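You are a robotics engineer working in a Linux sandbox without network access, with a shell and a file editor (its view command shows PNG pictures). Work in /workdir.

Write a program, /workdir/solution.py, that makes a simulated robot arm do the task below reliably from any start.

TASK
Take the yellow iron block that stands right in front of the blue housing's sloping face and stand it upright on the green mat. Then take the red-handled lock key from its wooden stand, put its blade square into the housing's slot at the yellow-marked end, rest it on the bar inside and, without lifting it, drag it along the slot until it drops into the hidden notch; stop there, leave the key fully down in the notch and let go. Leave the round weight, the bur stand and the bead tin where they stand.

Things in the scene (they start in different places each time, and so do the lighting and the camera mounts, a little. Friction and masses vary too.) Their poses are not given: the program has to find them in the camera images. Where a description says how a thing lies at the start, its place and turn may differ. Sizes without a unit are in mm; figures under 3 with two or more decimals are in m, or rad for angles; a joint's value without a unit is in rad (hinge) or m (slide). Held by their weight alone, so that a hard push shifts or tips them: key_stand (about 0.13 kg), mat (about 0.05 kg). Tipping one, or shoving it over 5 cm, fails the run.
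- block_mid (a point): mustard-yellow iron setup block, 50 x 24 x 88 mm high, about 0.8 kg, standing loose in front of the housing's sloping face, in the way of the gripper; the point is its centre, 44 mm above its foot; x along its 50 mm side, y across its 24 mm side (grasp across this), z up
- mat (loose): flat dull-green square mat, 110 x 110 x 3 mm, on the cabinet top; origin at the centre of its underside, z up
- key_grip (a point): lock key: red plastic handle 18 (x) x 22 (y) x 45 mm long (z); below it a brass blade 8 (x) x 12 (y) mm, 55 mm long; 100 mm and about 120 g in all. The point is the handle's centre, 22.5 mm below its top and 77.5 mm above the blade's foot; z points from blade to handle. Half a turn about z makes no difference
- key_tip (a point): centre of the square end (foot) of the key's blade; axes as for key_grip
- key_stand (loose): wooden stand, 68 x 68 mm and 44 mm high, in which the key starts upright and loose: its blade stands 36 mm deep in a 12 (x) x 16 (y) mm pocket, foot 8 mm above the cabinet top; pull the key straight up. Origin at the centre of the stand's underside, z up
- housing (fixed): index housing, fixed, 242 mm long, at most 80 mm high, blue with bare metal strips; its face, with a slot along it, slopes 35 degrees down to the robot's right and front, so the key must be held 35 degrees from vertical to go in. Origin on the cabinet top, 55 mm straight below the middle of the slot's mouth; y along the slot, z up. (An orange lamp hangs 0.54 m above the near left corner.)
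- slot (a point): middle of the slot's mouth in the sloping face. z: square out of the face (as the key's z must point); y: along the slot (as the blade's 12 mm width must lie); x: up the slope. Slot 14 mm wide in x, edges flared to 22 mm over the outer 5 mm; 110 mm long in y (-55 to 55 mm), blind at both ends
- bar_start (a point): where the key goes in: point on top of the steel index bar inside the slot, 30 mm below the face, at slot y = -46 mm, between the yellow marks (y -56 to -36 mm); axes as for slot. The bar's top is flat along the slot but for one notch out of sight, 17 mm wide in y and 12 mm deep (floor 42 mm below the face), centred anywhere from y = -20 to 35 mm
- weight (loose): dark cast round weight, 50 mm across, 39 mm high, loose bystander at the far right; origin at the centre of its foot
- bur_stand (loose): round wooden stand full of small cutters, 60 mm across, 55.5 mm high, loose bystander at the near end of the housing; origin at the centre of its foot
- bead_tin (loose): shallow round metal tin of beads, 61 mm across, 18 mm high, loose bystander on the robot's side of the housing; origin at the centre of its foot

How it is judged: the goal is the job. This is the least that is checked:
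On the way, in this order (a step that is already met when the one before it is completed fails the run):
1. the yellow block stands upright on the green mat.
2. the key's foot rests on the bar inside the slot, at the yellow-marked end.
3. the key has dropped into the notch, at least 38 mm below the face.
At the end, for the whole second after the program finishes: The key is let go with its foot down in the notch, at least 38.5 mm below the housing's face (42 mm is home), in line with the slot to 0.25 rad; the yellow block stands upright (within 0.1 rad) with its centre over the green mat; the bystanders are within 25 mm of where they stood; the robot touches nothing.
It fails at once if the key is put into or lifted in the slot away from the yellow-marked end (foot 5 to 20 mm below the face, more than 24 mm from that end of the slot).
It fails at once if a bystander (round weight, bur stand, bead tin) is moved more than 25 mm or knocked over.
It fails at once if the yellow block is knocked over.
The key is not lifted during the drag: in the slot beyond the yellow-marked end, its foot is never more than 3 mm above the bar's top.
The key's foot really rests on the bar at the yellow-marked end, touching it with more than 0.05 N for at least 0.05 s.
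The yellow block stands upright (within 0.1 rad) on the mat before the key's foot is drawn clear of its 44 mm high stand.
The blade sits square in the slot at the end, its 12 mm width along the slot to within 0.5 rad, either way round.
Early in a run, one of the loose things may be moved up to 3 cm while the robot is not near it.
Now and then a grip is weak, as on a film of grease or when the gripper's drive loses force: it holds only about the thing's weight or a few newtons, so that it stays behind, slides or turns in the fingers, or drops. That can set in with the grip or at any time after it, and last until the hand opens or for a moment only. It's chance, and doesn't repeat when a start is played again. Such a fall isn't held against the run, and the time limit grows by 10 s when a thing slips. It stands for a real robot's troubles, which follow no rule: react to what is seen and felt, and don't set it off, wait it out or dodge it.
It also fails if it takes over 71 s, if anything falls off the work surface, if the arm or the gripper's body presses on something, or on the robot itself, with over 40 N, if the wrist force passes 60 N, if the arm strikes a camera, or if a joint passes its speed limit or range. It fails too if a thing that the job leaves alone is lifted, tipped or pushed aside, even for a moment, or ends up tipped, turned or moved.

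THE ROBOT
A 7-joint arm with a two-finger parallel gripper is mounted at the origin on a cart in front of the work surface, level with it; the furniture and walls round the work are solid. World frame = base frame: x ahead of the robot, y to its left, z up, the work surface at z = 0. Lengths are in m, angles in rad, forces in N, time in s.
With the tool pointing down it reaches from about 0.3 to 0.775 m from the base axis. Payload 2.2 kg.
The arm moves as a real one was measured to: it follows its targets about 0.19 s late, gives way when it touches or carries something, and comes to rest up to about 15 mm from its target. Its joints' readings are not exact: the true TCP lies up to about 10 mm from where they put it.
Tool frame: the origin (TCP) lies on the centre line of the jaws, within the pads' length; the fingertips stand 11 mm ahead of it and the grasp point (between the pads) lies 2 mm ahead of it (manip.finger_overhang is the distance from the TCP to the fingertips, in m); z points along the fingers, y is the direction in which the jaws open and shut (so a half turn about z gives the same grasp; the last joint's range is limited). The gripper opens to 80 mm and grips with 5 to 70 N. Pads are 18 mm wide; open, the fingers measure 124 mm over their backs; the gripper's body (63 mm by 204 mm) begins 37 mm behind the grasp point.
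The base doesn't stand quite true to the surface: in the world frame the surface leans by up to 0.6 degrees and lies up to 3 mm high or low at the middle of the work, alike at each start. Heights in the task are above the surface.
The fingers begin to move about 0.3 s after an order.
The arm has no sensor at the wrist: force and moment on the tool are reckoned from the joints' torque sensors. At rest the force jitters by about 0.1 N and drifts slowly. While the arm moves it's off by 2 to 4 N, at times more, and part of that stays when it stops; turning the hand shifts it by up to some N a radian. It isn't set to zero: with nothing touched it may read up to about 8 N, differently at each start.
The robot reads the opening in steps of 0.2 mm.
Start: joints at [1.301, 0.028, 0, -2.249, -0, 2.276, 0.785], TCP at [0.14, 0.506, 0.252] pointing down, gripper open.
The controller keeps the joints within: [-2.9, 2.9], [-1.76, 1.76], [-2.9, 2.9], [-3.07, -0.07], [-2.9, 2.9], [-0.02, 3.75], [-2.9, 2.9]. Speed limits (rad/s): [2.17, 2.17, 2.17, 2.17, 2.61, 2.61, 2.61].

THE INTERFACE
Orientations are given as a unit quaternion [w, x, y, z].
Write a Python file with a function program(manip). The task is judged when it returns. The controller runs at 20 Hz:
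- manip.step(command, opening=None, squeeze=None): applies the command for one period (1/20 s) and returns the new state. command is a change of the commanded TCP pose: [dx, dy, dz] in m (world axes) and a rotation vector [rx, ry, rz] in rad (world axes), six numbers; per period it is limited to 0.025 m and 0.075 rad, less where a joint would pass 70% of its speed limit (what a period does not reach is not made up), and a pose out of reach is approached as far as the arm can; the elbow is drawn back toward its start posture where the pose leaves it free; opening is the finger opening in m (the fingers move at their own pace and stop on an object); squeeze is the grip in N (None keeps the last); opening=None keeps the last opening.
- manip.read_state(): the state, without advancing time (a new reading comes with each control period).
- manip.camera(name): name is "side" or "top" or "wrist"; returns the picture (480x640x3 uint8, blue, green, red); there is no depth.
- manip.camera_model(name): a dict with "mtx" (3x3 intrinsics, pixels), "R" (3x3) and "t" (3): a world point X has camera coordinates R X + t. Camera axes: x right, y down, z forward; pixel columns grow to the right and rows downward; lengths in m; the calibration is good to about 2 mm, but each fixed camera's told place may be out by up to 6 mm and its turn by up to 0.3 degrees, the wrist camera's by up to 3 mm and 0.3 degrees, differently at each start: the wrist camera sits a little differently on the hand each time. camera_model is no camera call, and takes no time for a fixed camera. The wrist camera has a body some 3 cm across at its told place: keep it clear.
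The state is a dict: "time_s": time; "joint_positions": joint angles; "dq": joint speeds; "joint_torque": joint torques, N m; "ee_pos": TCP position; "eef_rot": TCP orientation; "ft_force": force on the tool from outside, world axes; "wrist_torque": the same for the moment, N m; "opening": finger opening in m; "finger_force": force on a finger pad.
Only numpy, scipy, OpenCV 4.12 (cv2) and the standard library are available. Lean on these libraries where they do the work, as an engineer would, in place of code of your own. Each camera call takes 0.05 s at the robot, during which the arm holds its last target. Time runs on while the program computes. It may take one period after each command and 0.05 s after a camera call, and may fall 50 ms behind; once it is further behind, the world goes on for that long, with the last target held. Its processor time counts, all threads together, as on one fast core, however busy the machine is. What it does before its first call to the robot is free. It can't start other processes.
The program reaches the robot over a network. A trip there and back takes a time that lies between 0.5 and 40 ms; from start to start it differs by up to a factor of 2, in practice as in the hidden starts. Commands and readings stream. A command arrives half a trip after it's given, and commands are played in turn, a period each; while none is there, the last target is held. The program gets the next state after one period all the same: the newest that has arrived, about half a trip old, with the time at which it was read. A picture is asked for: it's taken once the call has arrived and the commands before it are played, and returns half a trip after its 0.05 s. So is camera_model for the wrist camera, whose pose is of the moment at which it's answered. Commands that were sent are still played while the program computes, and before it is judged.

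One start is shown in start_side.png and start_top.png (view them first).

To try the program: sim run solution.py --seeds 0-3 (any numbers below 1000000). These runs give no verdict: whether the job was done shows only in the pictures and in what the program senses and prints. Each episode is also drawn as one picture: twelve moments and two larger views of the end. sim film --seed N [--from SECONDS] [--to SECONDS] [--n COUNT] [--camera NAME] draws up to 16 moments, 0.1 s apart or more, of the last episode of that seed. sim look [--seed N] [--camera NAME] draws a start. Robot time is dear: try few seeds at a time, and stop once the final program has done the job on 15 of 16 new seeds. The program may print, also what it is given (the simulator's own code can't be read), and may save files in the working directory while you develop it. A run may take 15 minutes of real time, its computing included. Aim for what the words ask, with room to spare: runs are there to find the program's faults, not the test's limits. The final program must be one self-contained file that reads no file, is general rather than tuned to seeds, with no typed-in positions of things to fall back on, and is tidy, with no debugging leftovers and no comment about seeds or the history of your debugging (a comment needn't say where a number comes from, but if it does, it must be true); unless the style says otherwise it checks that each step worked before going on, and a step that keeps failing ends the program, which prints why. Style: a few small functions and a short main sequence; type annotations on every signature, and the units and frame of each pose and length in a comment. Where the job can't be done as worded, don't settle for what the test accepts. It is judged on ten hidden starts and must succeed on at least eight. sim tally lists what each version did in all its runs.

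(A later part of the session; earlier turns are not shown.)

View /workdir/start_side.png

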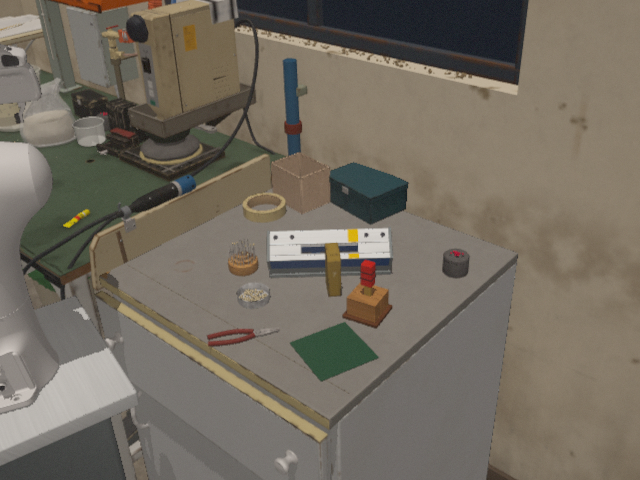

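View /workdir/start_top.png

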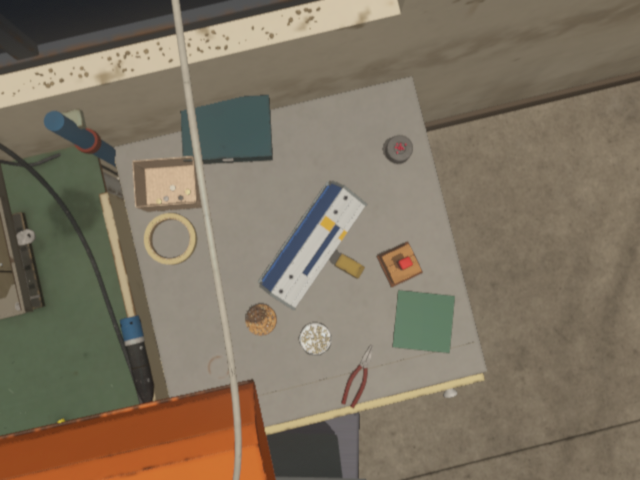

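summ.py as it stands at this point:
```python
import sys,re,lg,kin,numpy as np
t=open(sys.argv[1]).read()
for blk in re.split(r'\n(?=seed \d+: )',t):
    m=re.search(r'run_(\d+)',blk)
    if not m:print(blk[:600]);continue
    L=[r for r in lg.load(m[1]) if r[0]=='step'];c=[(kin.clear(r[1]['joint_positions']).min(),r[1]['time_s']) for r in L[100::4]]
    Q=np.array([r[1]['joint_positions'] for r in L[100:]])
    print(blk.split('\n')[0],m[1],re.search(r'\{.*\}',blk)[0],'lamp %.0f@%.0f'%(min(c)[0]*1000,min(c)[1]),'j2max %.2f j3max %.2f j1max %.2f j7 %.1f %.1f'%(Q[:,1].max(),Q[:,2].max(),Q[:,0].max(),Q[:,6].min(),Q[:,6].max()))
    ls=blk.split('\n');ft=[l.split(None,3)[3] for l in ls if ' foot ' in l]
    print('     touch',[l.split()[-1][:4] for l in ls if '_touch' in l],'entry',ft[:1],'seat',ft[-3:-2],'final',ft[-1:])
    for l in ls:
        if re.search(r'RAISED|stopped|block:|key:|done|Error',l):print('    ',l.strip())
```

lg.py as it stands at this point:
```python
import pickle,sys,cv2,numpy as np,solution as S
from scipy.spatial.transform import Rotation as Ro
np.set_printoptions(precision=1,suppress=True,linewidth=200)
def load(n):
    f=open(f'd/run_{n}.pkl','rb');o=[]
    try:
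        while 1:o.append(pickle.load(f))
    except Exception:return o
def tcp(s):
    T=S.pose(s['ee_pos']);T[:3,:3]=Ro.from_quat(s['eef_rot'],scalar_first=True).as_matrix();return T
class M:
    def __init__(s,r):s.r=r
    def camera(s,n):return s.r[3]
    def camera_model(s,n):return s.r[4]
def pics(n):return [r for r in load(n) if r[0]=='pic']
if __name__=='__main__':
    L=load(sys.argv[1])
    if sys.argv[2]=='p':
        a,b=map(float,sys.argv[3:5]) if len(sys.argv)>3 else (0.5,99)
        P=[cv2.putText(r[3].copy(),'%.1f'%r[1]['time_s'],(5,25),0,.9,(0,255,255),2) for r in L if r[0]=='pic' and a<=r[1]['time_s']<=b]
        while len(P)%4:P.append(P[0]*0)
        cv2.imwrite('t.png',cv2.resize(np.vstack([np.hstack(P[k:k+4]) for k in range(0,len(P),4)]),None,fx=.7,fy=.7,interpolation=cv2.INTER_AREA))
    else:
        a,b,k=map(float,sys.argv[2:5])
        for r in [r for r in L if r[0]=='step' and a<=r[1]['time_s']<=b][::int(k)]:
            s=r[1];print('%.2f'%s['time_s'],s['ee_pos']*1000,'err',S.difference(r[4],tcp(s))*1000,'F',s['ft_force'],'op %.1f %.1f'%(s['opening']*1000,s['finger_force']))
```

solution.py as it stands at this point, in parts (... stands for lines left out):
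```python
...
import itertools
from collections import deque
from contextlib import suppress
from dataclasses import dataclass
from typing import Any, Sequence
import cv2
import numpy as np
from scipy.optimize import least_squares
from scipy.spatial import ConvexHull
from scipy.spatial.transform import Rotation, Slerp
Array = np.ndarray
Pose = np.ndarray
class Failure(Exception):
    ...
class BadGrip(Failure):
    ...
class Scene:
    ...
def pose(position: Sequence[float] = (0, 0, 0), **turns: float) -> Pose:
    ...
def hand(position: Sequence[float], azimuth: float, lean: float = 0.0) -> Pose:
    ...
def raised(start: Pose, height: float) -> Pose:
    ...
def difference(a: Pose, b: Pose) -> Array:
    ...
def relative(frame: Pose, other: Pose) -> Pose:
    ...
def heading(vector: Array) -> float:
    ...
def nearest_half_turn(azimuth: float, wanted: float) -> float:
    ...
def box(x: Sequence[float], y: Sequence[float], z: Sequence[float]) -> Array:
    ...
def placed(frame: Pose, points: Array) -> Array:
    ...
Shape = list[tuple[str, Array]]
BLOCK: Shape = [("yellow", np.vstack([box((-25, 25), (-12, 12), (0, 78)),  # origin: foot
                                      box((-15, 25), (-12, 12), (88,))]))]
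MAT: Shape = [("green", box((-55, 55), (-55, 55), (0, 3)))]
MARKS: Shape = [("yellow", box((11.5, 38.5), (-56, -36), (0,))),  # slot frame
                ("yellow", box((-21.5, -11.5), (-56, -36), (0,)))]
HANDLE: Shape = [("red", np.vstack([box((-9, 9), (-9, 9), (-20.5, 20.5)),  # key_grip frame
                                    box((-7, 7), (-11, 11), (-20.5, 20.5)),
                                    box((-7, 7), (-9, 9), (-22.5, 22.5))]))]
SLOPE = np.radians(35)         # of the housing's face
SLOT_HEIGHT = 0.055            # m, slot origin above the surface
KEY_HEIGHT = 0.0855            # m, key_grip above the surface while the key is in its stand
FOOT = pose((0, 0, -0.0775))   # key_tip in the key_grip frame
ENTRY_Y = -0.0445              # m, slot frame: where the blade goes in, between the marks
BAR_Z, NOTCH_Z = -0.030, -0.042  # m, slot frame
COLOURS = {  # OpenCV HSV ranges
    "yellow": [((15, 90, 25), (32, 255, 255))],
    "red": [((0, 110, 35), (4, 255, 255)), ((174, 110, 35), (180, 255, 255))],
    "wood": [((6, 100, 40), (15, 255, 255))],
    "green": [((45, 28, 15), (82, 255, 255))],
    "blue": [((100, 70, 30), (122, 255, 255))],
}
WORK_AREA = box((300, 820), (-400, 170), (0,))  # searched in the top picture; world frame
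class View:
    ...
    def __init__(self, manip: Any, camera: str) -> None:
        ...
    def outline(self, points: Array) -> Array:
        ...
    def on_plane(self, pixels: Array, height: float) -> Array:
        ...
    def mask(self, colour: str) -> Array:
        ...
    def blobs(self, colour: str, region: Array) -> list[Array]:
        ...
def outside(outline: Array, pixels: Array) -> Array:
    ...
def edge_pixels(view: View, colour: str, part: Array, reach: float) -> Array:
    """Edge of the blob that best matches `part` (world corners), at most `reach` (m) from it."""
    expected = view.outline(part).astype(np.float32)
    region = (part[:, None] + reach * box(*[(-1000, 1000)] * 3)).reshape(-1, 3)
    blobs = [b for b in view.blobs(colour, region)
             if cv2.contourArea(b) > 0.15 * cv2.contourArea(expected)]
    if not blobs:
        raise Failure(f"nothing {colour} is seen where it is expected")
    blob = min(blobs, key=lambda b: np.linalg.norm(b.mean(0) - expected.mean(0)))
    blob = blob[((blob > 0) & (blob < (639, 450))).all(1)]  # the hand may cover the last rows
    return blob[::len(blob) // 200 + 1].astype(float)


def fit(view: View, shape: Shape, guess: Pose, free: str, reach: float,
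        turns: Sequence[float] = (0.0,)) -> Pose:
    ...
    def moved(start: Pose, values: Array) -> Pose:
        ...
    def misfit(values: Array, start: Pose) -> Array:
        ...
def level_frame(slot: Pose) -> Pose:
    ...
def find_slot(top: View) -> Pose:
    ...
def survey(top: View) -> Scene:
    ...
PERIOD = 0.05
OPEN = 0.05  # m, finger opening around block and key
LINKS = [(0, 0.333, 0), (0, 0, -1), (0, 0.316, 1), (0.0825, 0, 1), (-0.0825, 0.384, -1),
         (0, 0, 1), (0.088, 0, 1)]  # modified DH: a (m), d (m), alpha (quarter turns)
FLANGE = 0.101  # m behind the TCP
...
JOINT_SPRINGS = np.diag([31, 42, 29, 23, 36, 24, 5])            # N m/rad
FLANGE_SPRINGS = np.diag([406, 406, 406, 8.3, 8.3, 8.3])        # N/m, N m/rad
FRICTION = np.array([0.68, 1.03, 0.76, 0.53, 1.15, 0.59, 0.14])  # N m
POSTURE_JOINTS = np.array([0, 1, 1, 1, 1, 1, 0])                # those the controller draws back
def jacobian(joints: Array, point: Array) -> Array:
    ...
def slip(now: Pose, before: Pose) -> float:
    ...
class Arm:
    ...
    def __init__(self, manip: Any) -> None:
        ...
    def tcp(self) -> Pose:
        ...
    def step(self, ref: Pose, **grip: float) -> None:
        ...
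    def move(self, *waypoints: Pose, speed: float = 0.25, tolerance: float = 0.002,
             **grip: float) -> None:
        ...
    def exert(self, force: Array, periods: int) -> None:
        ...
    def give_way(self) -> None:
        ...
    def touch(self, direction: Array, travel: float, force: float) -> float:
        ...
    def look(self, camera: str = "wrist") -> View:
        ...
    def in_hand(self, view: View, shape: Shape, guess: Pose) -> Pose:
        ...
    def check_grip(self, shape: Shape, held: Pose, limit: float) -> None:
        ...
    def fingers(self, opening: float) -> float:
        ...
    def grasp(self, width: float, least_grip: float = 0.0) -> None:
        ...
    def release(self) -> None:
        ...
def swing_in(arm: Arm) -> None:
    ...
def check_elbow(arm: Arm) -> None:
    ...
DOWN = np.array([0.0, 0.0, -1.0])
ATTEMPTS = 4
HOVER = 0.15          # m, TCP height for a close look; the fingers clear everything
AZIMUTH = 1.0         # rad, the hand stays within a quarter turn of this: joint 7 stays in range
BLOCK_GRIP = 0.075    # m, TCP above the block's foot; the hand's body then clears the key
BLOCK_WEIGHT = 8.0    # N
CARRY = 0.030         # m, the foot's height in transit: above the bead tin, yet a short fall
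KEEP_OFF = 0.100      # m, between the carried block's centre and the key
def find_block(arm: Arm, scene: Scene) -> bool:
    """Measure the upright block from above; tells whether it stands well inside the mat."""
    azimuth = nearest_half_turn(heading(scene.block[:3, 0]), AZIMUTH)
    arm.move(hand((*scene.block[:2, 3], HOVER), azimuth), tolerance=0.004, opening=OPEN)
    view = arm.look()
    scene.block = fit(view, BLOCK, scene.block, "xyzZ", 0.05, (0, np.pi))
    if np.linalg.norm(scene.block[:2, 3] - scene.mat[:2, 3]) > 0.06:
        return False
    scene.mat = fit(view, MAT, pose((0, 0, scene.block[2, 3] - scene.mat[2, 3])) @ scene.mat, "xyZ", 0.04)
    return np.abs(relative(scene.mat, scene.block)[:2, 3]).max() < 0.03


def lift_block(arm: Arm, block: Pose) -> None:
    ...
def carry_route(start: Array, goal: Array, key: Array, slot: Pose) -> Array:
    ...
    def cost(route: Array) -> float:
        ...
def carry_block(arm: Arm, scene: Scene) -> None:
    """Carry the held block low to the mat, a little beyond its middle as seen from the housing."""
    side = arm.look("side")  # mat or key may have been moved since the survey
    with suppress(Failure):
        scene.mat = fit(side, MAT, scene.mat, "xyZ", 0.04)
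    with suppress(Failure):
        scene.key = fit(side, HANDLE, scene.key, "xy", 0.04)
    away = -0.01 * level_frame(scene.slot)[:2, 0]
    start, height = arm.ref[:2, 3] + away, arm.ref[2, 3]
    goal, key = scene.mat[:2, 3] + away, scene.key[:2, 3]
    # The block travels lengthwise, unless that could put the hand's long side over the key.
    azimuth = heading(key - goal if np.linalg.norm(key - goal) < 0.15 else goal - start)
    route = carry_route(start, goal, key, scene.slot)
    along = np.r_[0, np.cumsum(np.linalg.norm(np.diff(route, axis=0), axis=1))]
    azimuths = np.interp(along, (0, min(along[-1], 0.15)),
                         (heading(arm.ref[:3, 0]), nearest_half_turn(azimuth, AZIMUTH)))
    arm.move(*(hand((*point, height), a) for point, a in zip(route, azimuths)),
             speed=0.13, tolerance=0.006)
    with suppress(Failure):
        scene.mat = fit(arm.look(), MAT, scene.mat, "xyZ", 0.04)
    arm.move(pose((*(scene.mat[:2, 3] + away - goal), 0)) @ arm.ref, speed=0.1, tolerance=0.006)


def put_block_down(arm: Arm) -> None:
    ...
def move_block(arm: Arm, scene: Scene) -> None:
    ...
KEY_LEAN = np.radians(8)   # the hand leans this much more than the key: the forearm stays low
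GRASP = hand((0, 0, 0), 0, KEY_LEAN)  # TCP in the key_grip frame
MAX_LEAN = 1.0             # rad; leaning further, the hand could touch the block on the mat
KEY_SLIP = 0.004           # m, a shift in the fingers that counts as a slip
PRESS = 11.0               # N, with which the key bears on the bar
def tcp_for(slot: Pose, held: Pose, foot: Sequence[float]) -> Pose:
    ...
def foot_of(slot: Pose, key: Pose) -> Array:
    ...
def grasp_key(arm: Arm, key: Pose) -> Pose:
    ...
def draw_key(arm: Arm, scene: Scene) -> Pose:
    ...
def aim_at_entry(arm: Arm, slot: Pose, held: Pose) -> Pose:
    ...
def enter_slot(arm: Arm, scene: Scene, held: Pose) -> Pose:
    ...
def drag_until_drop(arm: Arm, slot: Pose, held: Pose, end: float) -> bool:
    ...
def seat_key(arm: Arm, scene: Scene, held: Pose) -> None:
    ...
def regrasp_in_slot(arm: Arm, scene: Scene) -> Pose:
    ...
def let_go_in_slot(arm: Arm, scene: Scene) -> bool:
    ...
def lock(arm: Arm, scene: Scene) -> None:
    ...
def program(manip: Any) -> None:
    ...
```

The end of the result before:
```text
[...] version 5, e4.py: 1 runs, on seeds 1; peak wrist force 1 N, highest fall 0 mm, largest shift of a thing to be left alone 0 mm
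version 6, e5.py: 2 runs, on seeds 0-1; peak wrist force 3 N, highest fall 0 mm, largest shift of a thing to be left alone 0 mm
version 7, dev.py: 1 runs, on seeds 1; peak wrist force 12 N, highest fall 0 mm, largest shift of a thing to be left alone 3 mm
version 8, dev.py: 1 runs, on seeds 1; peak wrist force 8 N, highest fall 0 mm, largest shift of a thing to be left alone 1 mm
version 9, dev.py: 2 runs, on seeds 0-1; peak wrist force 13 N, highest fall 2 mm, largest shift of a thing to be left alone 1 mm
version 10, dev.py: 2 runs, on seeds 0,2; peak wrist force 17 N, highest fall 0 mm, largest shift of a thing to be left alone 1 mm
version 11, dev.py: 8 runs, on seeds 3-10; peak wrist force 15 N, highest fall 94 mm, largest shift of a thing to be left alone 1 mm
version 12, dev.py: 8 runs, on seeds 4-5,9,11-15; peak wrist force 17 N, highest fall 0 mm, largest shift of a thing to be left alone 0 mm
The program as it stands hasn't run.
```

```bash
cd /workdir && sed -n 318,400p solution.py; python3 summ.py r2.txt
```

View /workdir/start_top.png

View /workdir/start_side.png

```text
        self.ref, self.offset = ref, offset
        self.past.append(ref)
        if self.least_width and self.state["opening"] < self.least_width:
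            self.least_width = self.least_grip = 0.0
            raise BadGrip("it has slipped out of the fingers")
        if self.least_grip and self.state["finger_force"] < self.least_grip:
            self.least_grip = 0.0
            raise BadGrip("the grip has gone weak")

    def move(self, *waypoints: Pose, speed: float = 0.25, tolerance: float = 0.002,
             **grip: float) -> None:
        """Go through `waypoints` at `speed` (m/s), then settle to within `tolerance` (m)."""
        poses = np.array([self.ref, *waypoints])
        legs = np.array([difference(b, a) for a, b in zip(poses, poses[1:])]).reshape(-1, 2, 3)
        rates = (speed, 0.9)  # m/s, rad/s
        times = np.r_[0, np.cumsum((np.linalg.norm(legs, axis=2) / rates).max(1) + 1e-6)]
        count = int(times[-1] / PERIOD) + 1
        progress = np.cumsum(np.convolve(np.ones(count) / count, np.ones(8) / 8))
        turn = Slerp(times, Rotation.from_matrix(poses[:, :3, :3]))
        for time in np.minimum(progress, 1) * times[-1]:
            ref = pose([np.interp(time, times, poses[:, axis, 3]) for axis in range(3)])
            ref[:3, :3] = turn(time).as_matrix()
            self.step(ref, **grip)
        errors = deque([np.inf], maxlen=3)
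        for _ in range(16):
            error = difference(self.ref, self.tcp) * (1, 1, 1, 0.1, 0.1, 0.1)
            errors.append(np.linalg.norm(error))
            if max(errors) <= tolerance:
                break
            self.step(self.ref)

    def exert(self, force: Array, periods: int) -> None:
        """Ramp the exerted force (N, world) to `force` over so many periods."""
        for self.push in np.linspace(self.push, force, periods + 1)[1:]:
            self.step(self.ref)

    def give_way(self) -> None:
        """Shift the reference along the slack direction to where the TCP has come to rest."""
        self.step(pose(self.slack * (self.slack @ difference(self.tcp, self.ref)[:3])) @ self.ref)

    def touch(self, direction: Array, travel: float, force: float) -> float:
        """Advance along the world unit vector `direction` until stopped, `travel` (m) at most.

        Then bear on what was met with `force` (N). Returns the rise in resistance felt (N).
        """
        self.slack, before = direction, self.state["ft_force"]
        for count in itertools.count(1):
            stride = 0.035 * PERIOD * min(count / 5, 1)
            self.step(pose(direction * stride) @ self.ref)
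            travel -= stride
            if travel < 0 or direction @ difference(self.past[0], self.tcp)[:3] > 0.004:
                break
        self.give_way()
        self.exert(force * direction, 8)
        self.give_way()
        self.exert(force * direction, 3)
        return direction @ (before - self.state["ft_force"])

    def look(self, camera: str = "wrist") -> View:
        """Take a picture; the arm holds its target meanwhile."""
        return View(self.manip, camera)

    def in_hand(self, view: View, shape: Shape, guess: Pose) -> Pose:
        """Pose of a held thing in the TCP frame, from a wrist `view` and a `guess` of it."""
        tcp = relative(view.world, self.mount)
        return relative(tcp, fit(view, shape, tcp @ guess, "xyzY", 0.02))

    def check_grip(self, shape: Shape, held: Pose, limit: float) -> None:
        """Fail unless the thing is seen within `limit` (m) of `held` (TCP frame)."""
        with suppress(Failure):
            if slip(self.in_hand(self.look(), shape, held), held) < limit:
                return
        raise BadGrip("it has slid in the fingers")

    def fingers(self, opening: float) -> float:
        """Order an opening (m) at full grip and return the one at which the fingers stop."""
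        readings = []
        while len(readings) < 10 or (np.ptp(readings[-3:]) > 0.0005 and len(readings) < 40):
            self.step(self.ref, opening=opening, squeeze=70.0)
            readings.append(self.state["opening"])
        return readings[-1]

    def grasp(self, width: float, least_grip: float = 0.0) -> None:
seed 4: ran (39.48 s) 04357 {'wrist_N': 11.08, 'joint_speed': 0.61} lamp 37@6 j2max -0.32 j3max -1.58 j1max 2.14 j7 -0.9 0.9
     touch ['9.58', '10.9'] entry ['[ -1.  -46.7 -39.7]'] seat ['[ -0.3  -6.  -41.7]'] final ['[ -0.5  -6.4 -40.6]']
     12.6 fit RAISED the green thing does not have the expected outline
     done: the block is on the mat and the key is in the notch
seed 5: ran (39.41 s) 04543 {'wrist_N': 9.42, 'joint_speed': 0.61} lamp 49@6 j2max -0.44 j3max -1.77 j1max 2.03 j7 -0.8 1.2
     touch ['5.65', '10.3'] entry ['[ -0.4 -46.1 -40. ]'] seat ['[ -2.    1.9 -41.7]'] final ['[  0.9   2.7 -39.3]']
     done: the block is on the mat and the key is in the notch
seed 9: ran (39.86 s) 04365 {'wrist_N': 12.33, 'joint_speed': 0.61} lamp 39@6 j2max -0.42 j3max -1.56 j1max 2.19 j7 -0.8 0.3
     touch ['9.92', '9.74'] entry ['[ -1.2 -45.3 -38.9]'] seat ['[ -0.1  30.3 -41.4]'] final ['[  2.7  31.6 -41. ]']
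     done: the block is on the mat and the key is in the notch
seed 11: ran (18.45 s) 05838 {'wrist_N': 8.55, 'joint_speed': 0.61} lamp 46@6 j2max -0.59 j3max -1.97 j1max 2.06 j7 -0.3 1.3
     touch ['10.0'] entry [] seat [] final []
     17.1 fit RAISED the green thing does not have the expected outline
     17.1 find_block RAISED the green thing does not have the expected outline
     stopped: the green thing does not have the expected outline
seed 12: ran (39.71 s, 0.07 s of it while the program computed) 07445 {'wrist_N': 16.58, 'joint_speed': 0.61} lamp -7@6 j2max -0.39 j3max -1.71 j1max 2.19 j7 -1.4 1.2
     touch ['8.41', '10.5'] entry ['[  0.  -46.  -37.4]'] seat ['[ -0.7  -5.9 -42.1]'] final ['[  0.3  -5.9 -41. ]']
     done: the block is on the mat and the key is in the notch
seed 13: ran (40.02 s) 03462 {'wrist_N': 12.23, 'joint_speed': 0.61} lamp 46@6 j2max -0.53 j3max -1.79 j1max 2.08 j7 -1.0 0.7
     touch ['9.50', '7.08'] entry ['[ -0.2 -46.2 -37.1]'] seat ['[ -0.6  33.3 -41.6]'] final ['[  2.8  34.3 -40.5]']
     done: the block is on the mat and the key is in the notch
seed 14: ran (39.8 s, 0.12 s of it while the program computed) 03565 {'wrist_N': 8.84, 'joint_speed': 0.61} lamp 39@6 j2max -0.58 j3max -1.78 j1max 2.08 j7 -0.8 1.1
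     touch ['7.61', '8.25'] entry ['[  0.5 -45.2 -37.1]'] seat ['[ -1.4  11.1 -41.8]'] final ['[  1.8  11.6 -41.9]']
     done: the block is on the mat and the key is in the notch
seed 15: ran (19.02 s) 04267 {'wrist_N': 7.7, 'joint_speed': 0.61} lamp 24@6 j2max -0.51 j3max -2.06 j1max 2.08 j7 -1.2 0.5
     touch ['10.8'] entry [] seat [] final []
     17.7 fit RAISED the green thing does not have the expected outline
     17.7 find_block RAISED the green thing does not have the expected outline
     stopped: the green thing does not have the expected outline
```

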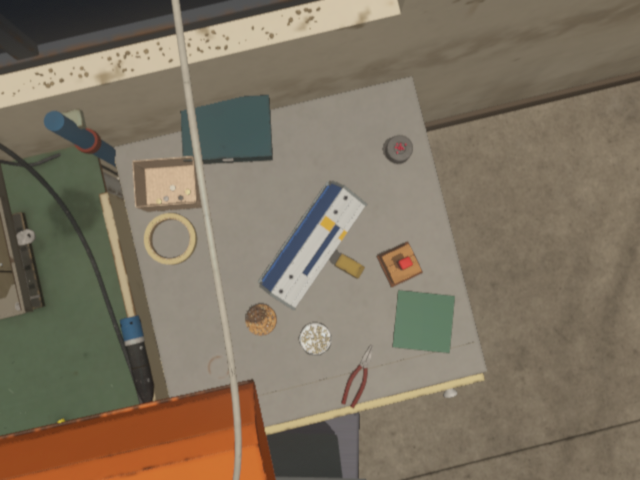

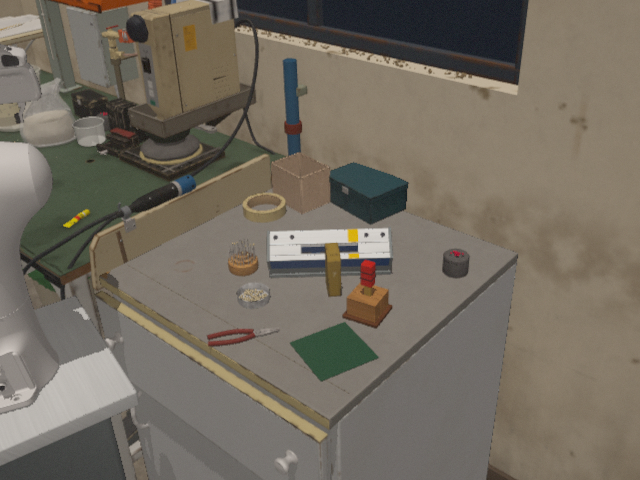

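```bash
cd /workdir && cat > m.py <<'E'
from lg import *
o=[]
for n in ['05838','04267','04357','07445']:
    P=[r for r in pics(n) if r[2]=='wrist' and 11<r[1]['time_s']<18.5][:2]
    row=[]
    for r in P:
        v=S.View(M(r),'wrist');im=r[3].copy();m=v.mask('green');c=cv2.findContours(m,cv2.RETR_EXTERNAL,cv2.CHAIN_APPROX_NONE)[0];cv2.drawContours(im,c,-1,(255,0,255),1);row.append(im)
    o.append(np.hstack(row))
cv2.imwrite('t.png',cv2.resize(np.vstack([np.hstack(o[:2]),np.hstack(o[2:])]),None,fx=.75,fy=.75))
E
python3 m.py
```

View /workdir/t.png

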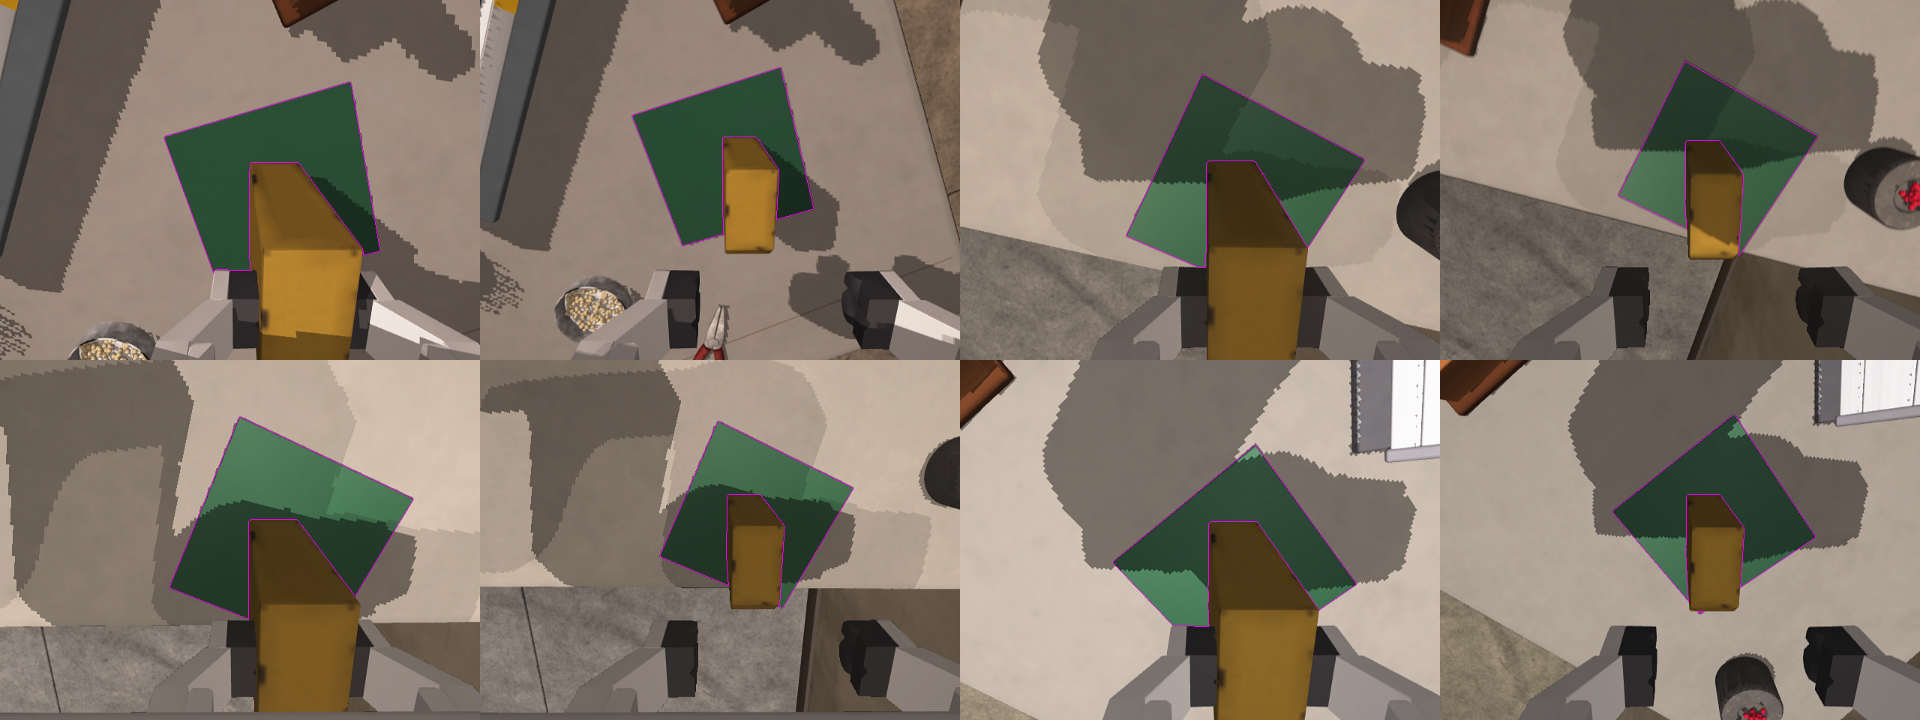

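```bash
cd /workdir && cp solution.py old.py && python3 - <<'E'
s=open('solution.py').read()
s=s.replace("""    blob = blob[((blob > 0) & (blob < (639, 450))).all(1)]  # the hand may cover the last rows
    return blob[::len(blob) // 200 + 1].astype(float)
""","""    uncovered = outside(cv2.convexHull(blob)[:, 0], blob) > -2.5  # a dent is something in front
    in_picture = ((blob > 0) & (blob < (639, 450))).all(1)        # the hand may cover the last rows
    edge = blob[uncovered & in_picture]
    if len(edge) < 12:
        raise Failure(f"too little of the {colour} thing is seen")
    return edge[::len(edge) // 200 + 1].astype(float)
""")
s=s.replace("""fit(view, MAT, pose((0, 0, scene.block[2, 3] - scene.mat[2, 3])) @ scene.mat, "xyZ", 0.04)""","""fit(view, MAT, scene.mat, "xyzZ", 0.04)""")
s=s.replace("""fit(arm.look(), MAT, scene.mat, "xyZ", 0.04)""","""fit(arm.look(), MAT, scene.mat, "xyzZ", 0.04)""")
open('solution.py','w').write(s)
E
cat > m.py <<'E'
from lg import *
import old as O,glob,re
f=lambda T:np.r_[T[:3,3]*1000,Ro.from_matrix(T[:3,:3]).as_euler('ZYX',degrees=True)[:2]]
ids=re.findall(r'run_(\d+)',open('r1.txt').read()+open('r2.txt').read())
def tr(fn):
    try:return f(fn())
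    except (S.Failure,O.Failure) as e:return 'FAIL'
for n in dict.fromkeys(ids):
    P=pics(n);top=[r for r in P if r[2]=='top'][0]
    a,b=S.survey(S.View(M(top),'top')),O.survey(O.View(M(top),'top'))
    print(n,'survey diff',[np.abs(f(getattr(a,k))-f(getattr(b,k))).max().round(1) for k in('slot','block','mat','key')],f(a.mat))
    w0=[r for r in P if r[2]=='wrist'][0];mount=S.View(M(w0),'wrist').world@tcp(w0[1])
    for r in P:
        if r[2]=='side':print('   side',tr(lambda:S.fit(S.View(M(r),'side'),S.MAT,a.mat,'xyZ',.04)),tr(lambda:S.fit(S.View(M(r),'side'),S.HANDLE,a.key,'xy',.04)),f(a.key))
        if r[2]!='wrist':continue
        v=S.View(M(r),'wrist');T=tcp(r[1]);op=r[1]['opening']
        if np.linalg.norm(T[:2,3]-a.mat[:2,3])<.04 and T[2,2]<-.99:print('   mat',tr(lambda:S.fit(v,S.MAT,a.mat,'xyzZ',.04)))
        if .021<op<.0235:
            g=S.relative(v.world,mount);x=tr(lambda:S.relative(g,S.fit(v,S.HANDLE,g@np.linalg.inv(S.GRASP),'xyzY',.02)));y=tr(lambda:S.relative(g,O.fit(v,O.HANDLE,g@np.linalg.inv(S.GRASP),'xyzY',.02)))
            if isinstance(x,str) or isinstance(y,str) or np.abs(x-y)[[0,1,2,4]].max()>.4:print('   handle %.1f'%r[1]['time_s'],x,y)
E
python3 m.py
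```

```text
04737 survey diff [np.float64(0.0), np.float64(0.0), np.float64(0.0), np.float64(0.0)] [ 486.6 -268.1    0.    10.6    0. ]
   side [ 508.6 -273.     0.    10.3    0. ] [ 530.8 -137.7   85.5    0.     0. ] [ 529.3 -140.1   85.5    0.     0. ]
   mat [ 508.  -276.7    0.6    9.9    0. ]
   handle 23.4 [  0.9   0.1  -0.5  -0.  -13. ] [ -0.4   0.9   1.4  -0.  -12.2]
   handle 24.2 [  0.9   0.1  -0.5  -0.  -13. ] [ -0.5   0.9   1.4  -0.  -12.2]
   handle 28.4 [  0.8   0.1  -0.4   0.  -13. ] [ -0.8   1.    1.7   0.  -12.1]
   handle 32.1 [  0.7   0.1  -0.4   0.  -12.9] [ -0.8   1.    1.6   0.  -12.1]
   handle 35.9 [  0.8   0.1  -0.4   0.  -12.8] [ -0.7   1.    1.5   0.  -12.1]
04357 survey diff [np.float64(0.0), np.float64(0.0), np.float64(0.0), np.float64(0.0)] [ 629.1 -237.6    0.    80.4    0. ]
   side [ 650.3 -251.5    0.    80.2    0. ] [ 393.1 -265.8   85.5    0.     0. ] [ 389.3 -260.9   85.5    0.     0. ]
   mat [ 654.2 -255.    -3.8   80.     0. ]
   mat [ 654.1 -256.1   -4.    80.     0. ]
   handle 23.4 [-0.3 -0.1 -0.4  0.  -8.4] [-2.1  1.   2.1  0.  -7.2]
   handle 24.2 [-0.3 -0.  -0.3 -0.  -8.3] [-2.1  1.   2.1  0.  -7.3]
   handle 28.2 [-0.5  0.   0.1  0.  -8.1] [-1.2  0.5  1.1  0.  -7.6]
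   handle 29.6 [-0.6  0.1  0.1  0.  -8.2] [-1.5  0.6  1.3  0.  -7.6]
   handle 32.1 [-0.7  0.1  0.2 -0.  -8.1] [-2.   0.9  2.1 -0.  -7.4]
   handle 32.1 [-0.7  0.1  0.3  0.  -8.2] [-2.   0.9  2.1  0.  -7.3]
   handle 35.4 [-0.5  0.   0.  -0.  -8.2] [-2.3  1.1  2.5 -0.  -7.1]
04543 survey diff [np.float64(0.0), np.float64(0.0), np.float64(0.0), np.float64(0.0)] [ 605.  -203.1    0.     7.7    0. ]
   side [ 581.7 -185.8    0.     7.8    0. ] [ 426.1 -299.5   85.5    0.     0. ] [ 423.6 -303.2   85.5    0.     0. ]
   mat [ 582.7 -195.5   -2.     7.2    0. ]
   mat [ 582.9 -196.6   -2.2    7.1    0. ]
   handle 22.9 [-0.2  0.8 -0.7 -0.  -8.1] [-1.7  1.7  1.4  0.  -7.3]
   handle 23.7 [-0.1  0.8 -0.7 -0.  -8.2] [-1.8  1.7  1.6 -0.  -7.2]
   handle 27.7 [-0.2  0.7 -0.6  0.  -8.1] [-2.3  1.9  2.1  0.  -6.9]
   handle 29.0 [-0.2  0.7 -0.7  0.  -8.1] [-2.   1.7  1.6  0.  -7.1]
   handle 31.6 [-0.4  0.8 -0.5  0.  -8.1] [-2.4  2.   2.2  0.  -7.1]
   handle 31.6 [-0.5  0.8 -0.4 -0.  -8.1] [-2.5  2.   2.2 -0.  -7. ]
   handle 35.3 [-0.3  0.8 -0.6  0.  -8.1] [-2.2  1.9  1.9  0.  -7.1]
07839 survey diff [np.float64(0.0), np.float64(0.0), np.float64(0.0), np.float64(0.0)] [ 588.6 -243.3    0.     6.6    0. ]
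   side [ 618.6 -236.     0.     6.3    0. ] [ 437.7 -193.    85.5    0.     0. ] [ 430.4 -205.1   85.5    0.     0. ]
   mat [ 612.8 -250.3    1.1    5.9    0. ]
   handle 22.1 [  0.4   0.8  -0.6  -0.  -12.8] [ -1.8   2.2   2.4   0.  -11.5]
   handle 23.0 [ -6.9   1.3  21.    0.  -10.8] [-8.1  1.9 22.6  0.  -9.7]
   handle 30.8 [  0.1   0.7  -0.7   0.  -12.8] [ -2.3   2.2   2.6   0.  -11.4]
   handle 31.6 [  0.1   0.7  -0.7  -0.  -12.8] [ -2.2   2.1   2.5  -0.  -11.5]
   handle 35.4 [ -0.2   0.9  -0.1   0.  -12.5] [ -1.4   1.6   1.5   0.  -11.9]
   handle 39.5 [ -0.1   0.8  -0.3   0.  -12.8] [ -1.3   1.5   1.3   0.  -12.1]
   handle 44.0 [  0.1   0.7  -0.6   0.  -12.7] [ -2.4   2.2   2.8   0.  -11.4]
07007 survey diff [np.float64(0.0), np.float64(0.0), np.float64(0.0), np.float64(0.0)] [ 416.3 -270.4    0.     1.3    0. ]
   side [ 396.8 -272.7    0.     1.3    0. ] [ 670.7 -191.7   85.5    0.     0. ] [ 674.4 -198.4   85.5    0.     0. ]
   mat [ 399.1 -282.2    1.     1.     0. ]
   handle 30.6 [  0.4  -0.7   0.1  -0.  -12. ] [ -0.1  -0.5   0.7  -0.  -11.7]
   handle 31.7 [  0.4  -0.8   0.    0.  -12.1] [ -0.1  -0.5   0.8   0.  -11.8]
   handle 34.7 [  0.6  -0.9  -0.3   0.  -12.3] [ -0.1  -0.5   0.6   0.  -11.9]
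   handle 38.2 [  0.3  -0.8  -0.1   0.  -12.2] [ -0.2  -0.5   0.6   0.  -11.9]
   handle 43.7 [  0.1  -0.5   0.3   0.  -12. ] [ -0.4  -0.3   0.9   0.  -11.7]
04828 survey diff [np.float64(0.0), np.float64(0.0), np.float64(0.0), np.float64(0.0)] [ 474.2 -235.     0.    88.3    0. ]
   side [ 491.6 -237.3    0.    88.     0. ] [ 689.6 -124.7   85.5    0.     0. ] [ 687.7 -120.7   85.5    0.     0. ]
   mat [ 491.2 -236.2   -0.1   87.6    0. ]
   handle 22.4 [  0.4  -1.    0.7   0.  -12.3] [ -0.   -0.7   1.3   0.  -11.9]
   handle 23.5 [  0.3  -0.9   0.9  -0.  -12.1] [ -0.2  -0.7   1.5  -0.  -12. ]
   handle 27.0 [  0.3  -1.    0.8   0.  -12.1] [ -0.1  -0.7   1.4   0.  -11.8]
   handle 30.7 [  0.4  -1.    0.6  -0.  -12.1] [ -0.2  -0.7   1.4  -0.  -11.8]
   handle 34.5 [  0.5  -1.1   0.5   0.  -12.2] [ -0.1  -0.7   1.3   0.  -11.9]
04365 survey diff [np.float64(0.0), np.float64(0.0), np.float64(0.0), np.float64(0.0)] [ 562.8 -244.     0.     6.4    0. ]
   side [ 568.8 -234.5    0.     6.5    0. ] [ 378.5 -267.6   85.5    0.     0. ] [ 388.7 -268.6   85.5    0.     0. ]
   mat [ 576.7 -244.3    0.2    6.     0. ]
   mat [ 576.6 -245.4   -0.1    5.9    0. ]
   handle 22.2 [ 0.6  0.9 -1.8  0.  -8.6] [-1.3  2.   0.7  0.  -7.3]
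   handle 23.0 [ 0.6  0.9 -1.7  0.  -8.6] [-1.4  2.1  0.9  0.  -7.3]
   handle 26.6 [ 0.7  0.8 -1.8 -0.  -8.6] [-1.4  2.1  1.  -0.  -7.3]
   handle 27.8 [ 0.7  0.8 -1.9  0.  -8.6] [-1.4  2.   1.   0.  -7.3]
   handle 30.3 [ 0.5  0.8 -1.8  0.  -8.8] [-1.7  2.1  1.1  0.  -7.5]
   handle 30.4 [ 0.5  0.8 -1.8 -0.  -8.8] [-1.7  2.1  1.1 -0.  -7.5]
   handle 35.8 [ 0.6  0.8 -1.7 -0.  -8.6] [-1.5  2.1  1.1 -0.  -7.2]
05801 survey diff [np.float64(0.0), np.float64(0.0), np.float64(0.0), np.float64(0.0)] [ 441.2 -263.9    0.     9.7    0. ]
   side [ 448.3 -277.7    0.     9.6    0. ] [ 621.9 -202.7   85.5    0.     0. ] [ 621.  -211.5   85.5    0.     0. ]
   mat [ 445.6 -293.4   -1.8    9.5    0. ]
05838 survey diff [np.float64(0.0), np.float64(0.0), np.float64(0.0), np.float64(0.0)] [ 531.6 -216.1    0.     6.6    0. ]
   side [ 536.8 -180.7    0.     6.7    0. ] [ 674.5 -217.    85.5    0.     0. ] [ 659.5 -229.4   85.5    0.     0. ]
   mat [ 529.1 -193.4   -1.2    6.1    0. ]
   mat [ 529.4 -194.3   -2.     6.     0. ]
07445 survey diff [np.float64(0.0), np.float64(0.0), np.float64(0.0), np.float64(0.0)] [ 692.1 -122.7    0.    -1.2    0. ]
   side [ 673.5 -111.7    0.    -1.     0. ] [ 476.8 -163.5   85.5    0.     0. ] [ 481.  -165.4   85.5    0.     0. ]
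   mat [ 680.5 -123.6    1.3   -1.7    0. ]
   mat [ 680.3 -124.6    0.7   -1.8    0. ]
   handle 23.9 [-0.2 -0.1  0.1  0.  -8.1] [-1.3  0.5  1.5  0.  -7.5]
   handle 24.8 [-0.3 -0.1  0.1  0.  -8.1] [-1.1  0.4  1.3  0.  -7.6]
   handle 28.7 [-0.2 -0.1  0.1 -0.  -8.2] [-1.4  0.5  1.7 -0.  -7.5]
   handle 29.8 [-0.4 -0.1  0.2  0.  -8.1] [-1.3  0.5  1.6  0.  -7.5]
   handle 32.3 [-0.3 -0.1  0.2  0.  -8.2] [-1.3  0.4  1.5  0.  -7.6]
   handle 32.4 [-0.3 -0.1  0.2 -0.  -8.2] [-1.3  0.4  1.5 -0.  -7.6]
   handle 35.6 [-0.2 -0.1  0.   0.  -8.2] [-1.   0.4  1.1  0.  -7.7]
03462 survey diff [np.float64(0.0), np.float64(0.0), np.float64(0.0), np.float64(0.0)] [ 634.8 -248.7    0.    -2.3    0. ]
   side [ 622.5 -277.     0.    -2.     0. ] [ 500.1 -170.5   85.5    0.     0. ] [ 504.2 -171.9   85.5    0.     0. ]
   handle 22.5 [-0.6  1.2 -0.3  0.  -8.3] [-1.7  1.9  1.3  0.  -7.6]
   handle 23.3 [-0.5  1.2 -0.4  0.  -8.3] [-1.7  1.9  1.2  0.  -7.6]
   handle 26.6 [-0.7  1.3 -0.1  0.  -8.1] [-1.9  2.   1.6  0.  -7.5]
   handle 27.7 [-0.7  1.2 -0.2  0.  -8.4] [-1.9  1.9  1.4  0.  -7.7]
   handle 30.2 [-0.8  1.3 -0.   0.  -8.2] [-1.8  1.9  1.3  0.  -7.7]
   handle 30.3 [-0.8  1.3 -0.1  0.  -8.2] [-1.8  1.9  1.4  0.  -7.6]
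   handle 35.9 [-0.7  1.3 -0.2  0.  -8.2] [-1.5  1.8  0.9 -0.  -7.7]
03565 survey diff [np.float64(0.0), np.float64(0.0), np.float64(0.0), np.float64(0.0)] [ 511.  -192.9    0.     0.5    0. ]
   side [ 530.5 -205.     0.     0.3    0. ] [ 650.1 -153.9   85.5    0.     0. ] [ 653.2 -147.3   85.5    0.     0. ]
   mat [ 533.3 -208.7   -0.1   -0.3    0. ]
   mat [ 533.6 -210.2   -0.1   -0.5    0. ]
   handle 22.8 [ 0.7  0.5 -1.3  0.  -8.8] [-0.9  1.5  1.   0.  -7.8]
   handle 23.8 [ 0.7  0.5 -1.3  0.  -8.7] [-0.9  1.5  1.   0.  -7.7]
   handle 27.6 [ 0.8  0.4 -1.5 -0.  -8.6] [-1.   1.4  1.   0.  -7.5]
   handle 28.9 [ 0.5  0.5 -1.1  0.  -8.5] [-0.5  1.1  0.2  0.  -7.8]
   handle 31.4 [ 0.4  0.6 -1.   0.  -8.3] [-0.5  1.1  0.3  0.  -7.6]
   handle 31.5 [ 0.4  0.6 -1.   0.  -8.3] [-0.6  1.2  0.3  0.  -7.6]
   handle 35.7 [ 0.6  0.5 -1.2 -0.  -8.5] [-1.   1.4  0.9 -0.  -7.5]
04267 survey diff [np.float64(0.0), np.float64(0.0), np.float64(0.0), np.float64(0.0)] [ 643.7 -250.9    0.     3.3    0. ]
   side [ 659.7 -239.     0.     2.7    0. ] [ 444.3 -227.9   85.5    0.     0. ] [ 445.9 -226.    85.5    0.     0. ]
   mat [ 662.3 -246.2    0.5    2.5    0. ]
   mat [ 662.  -246.7   -0.7    2.5    0. ]
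```

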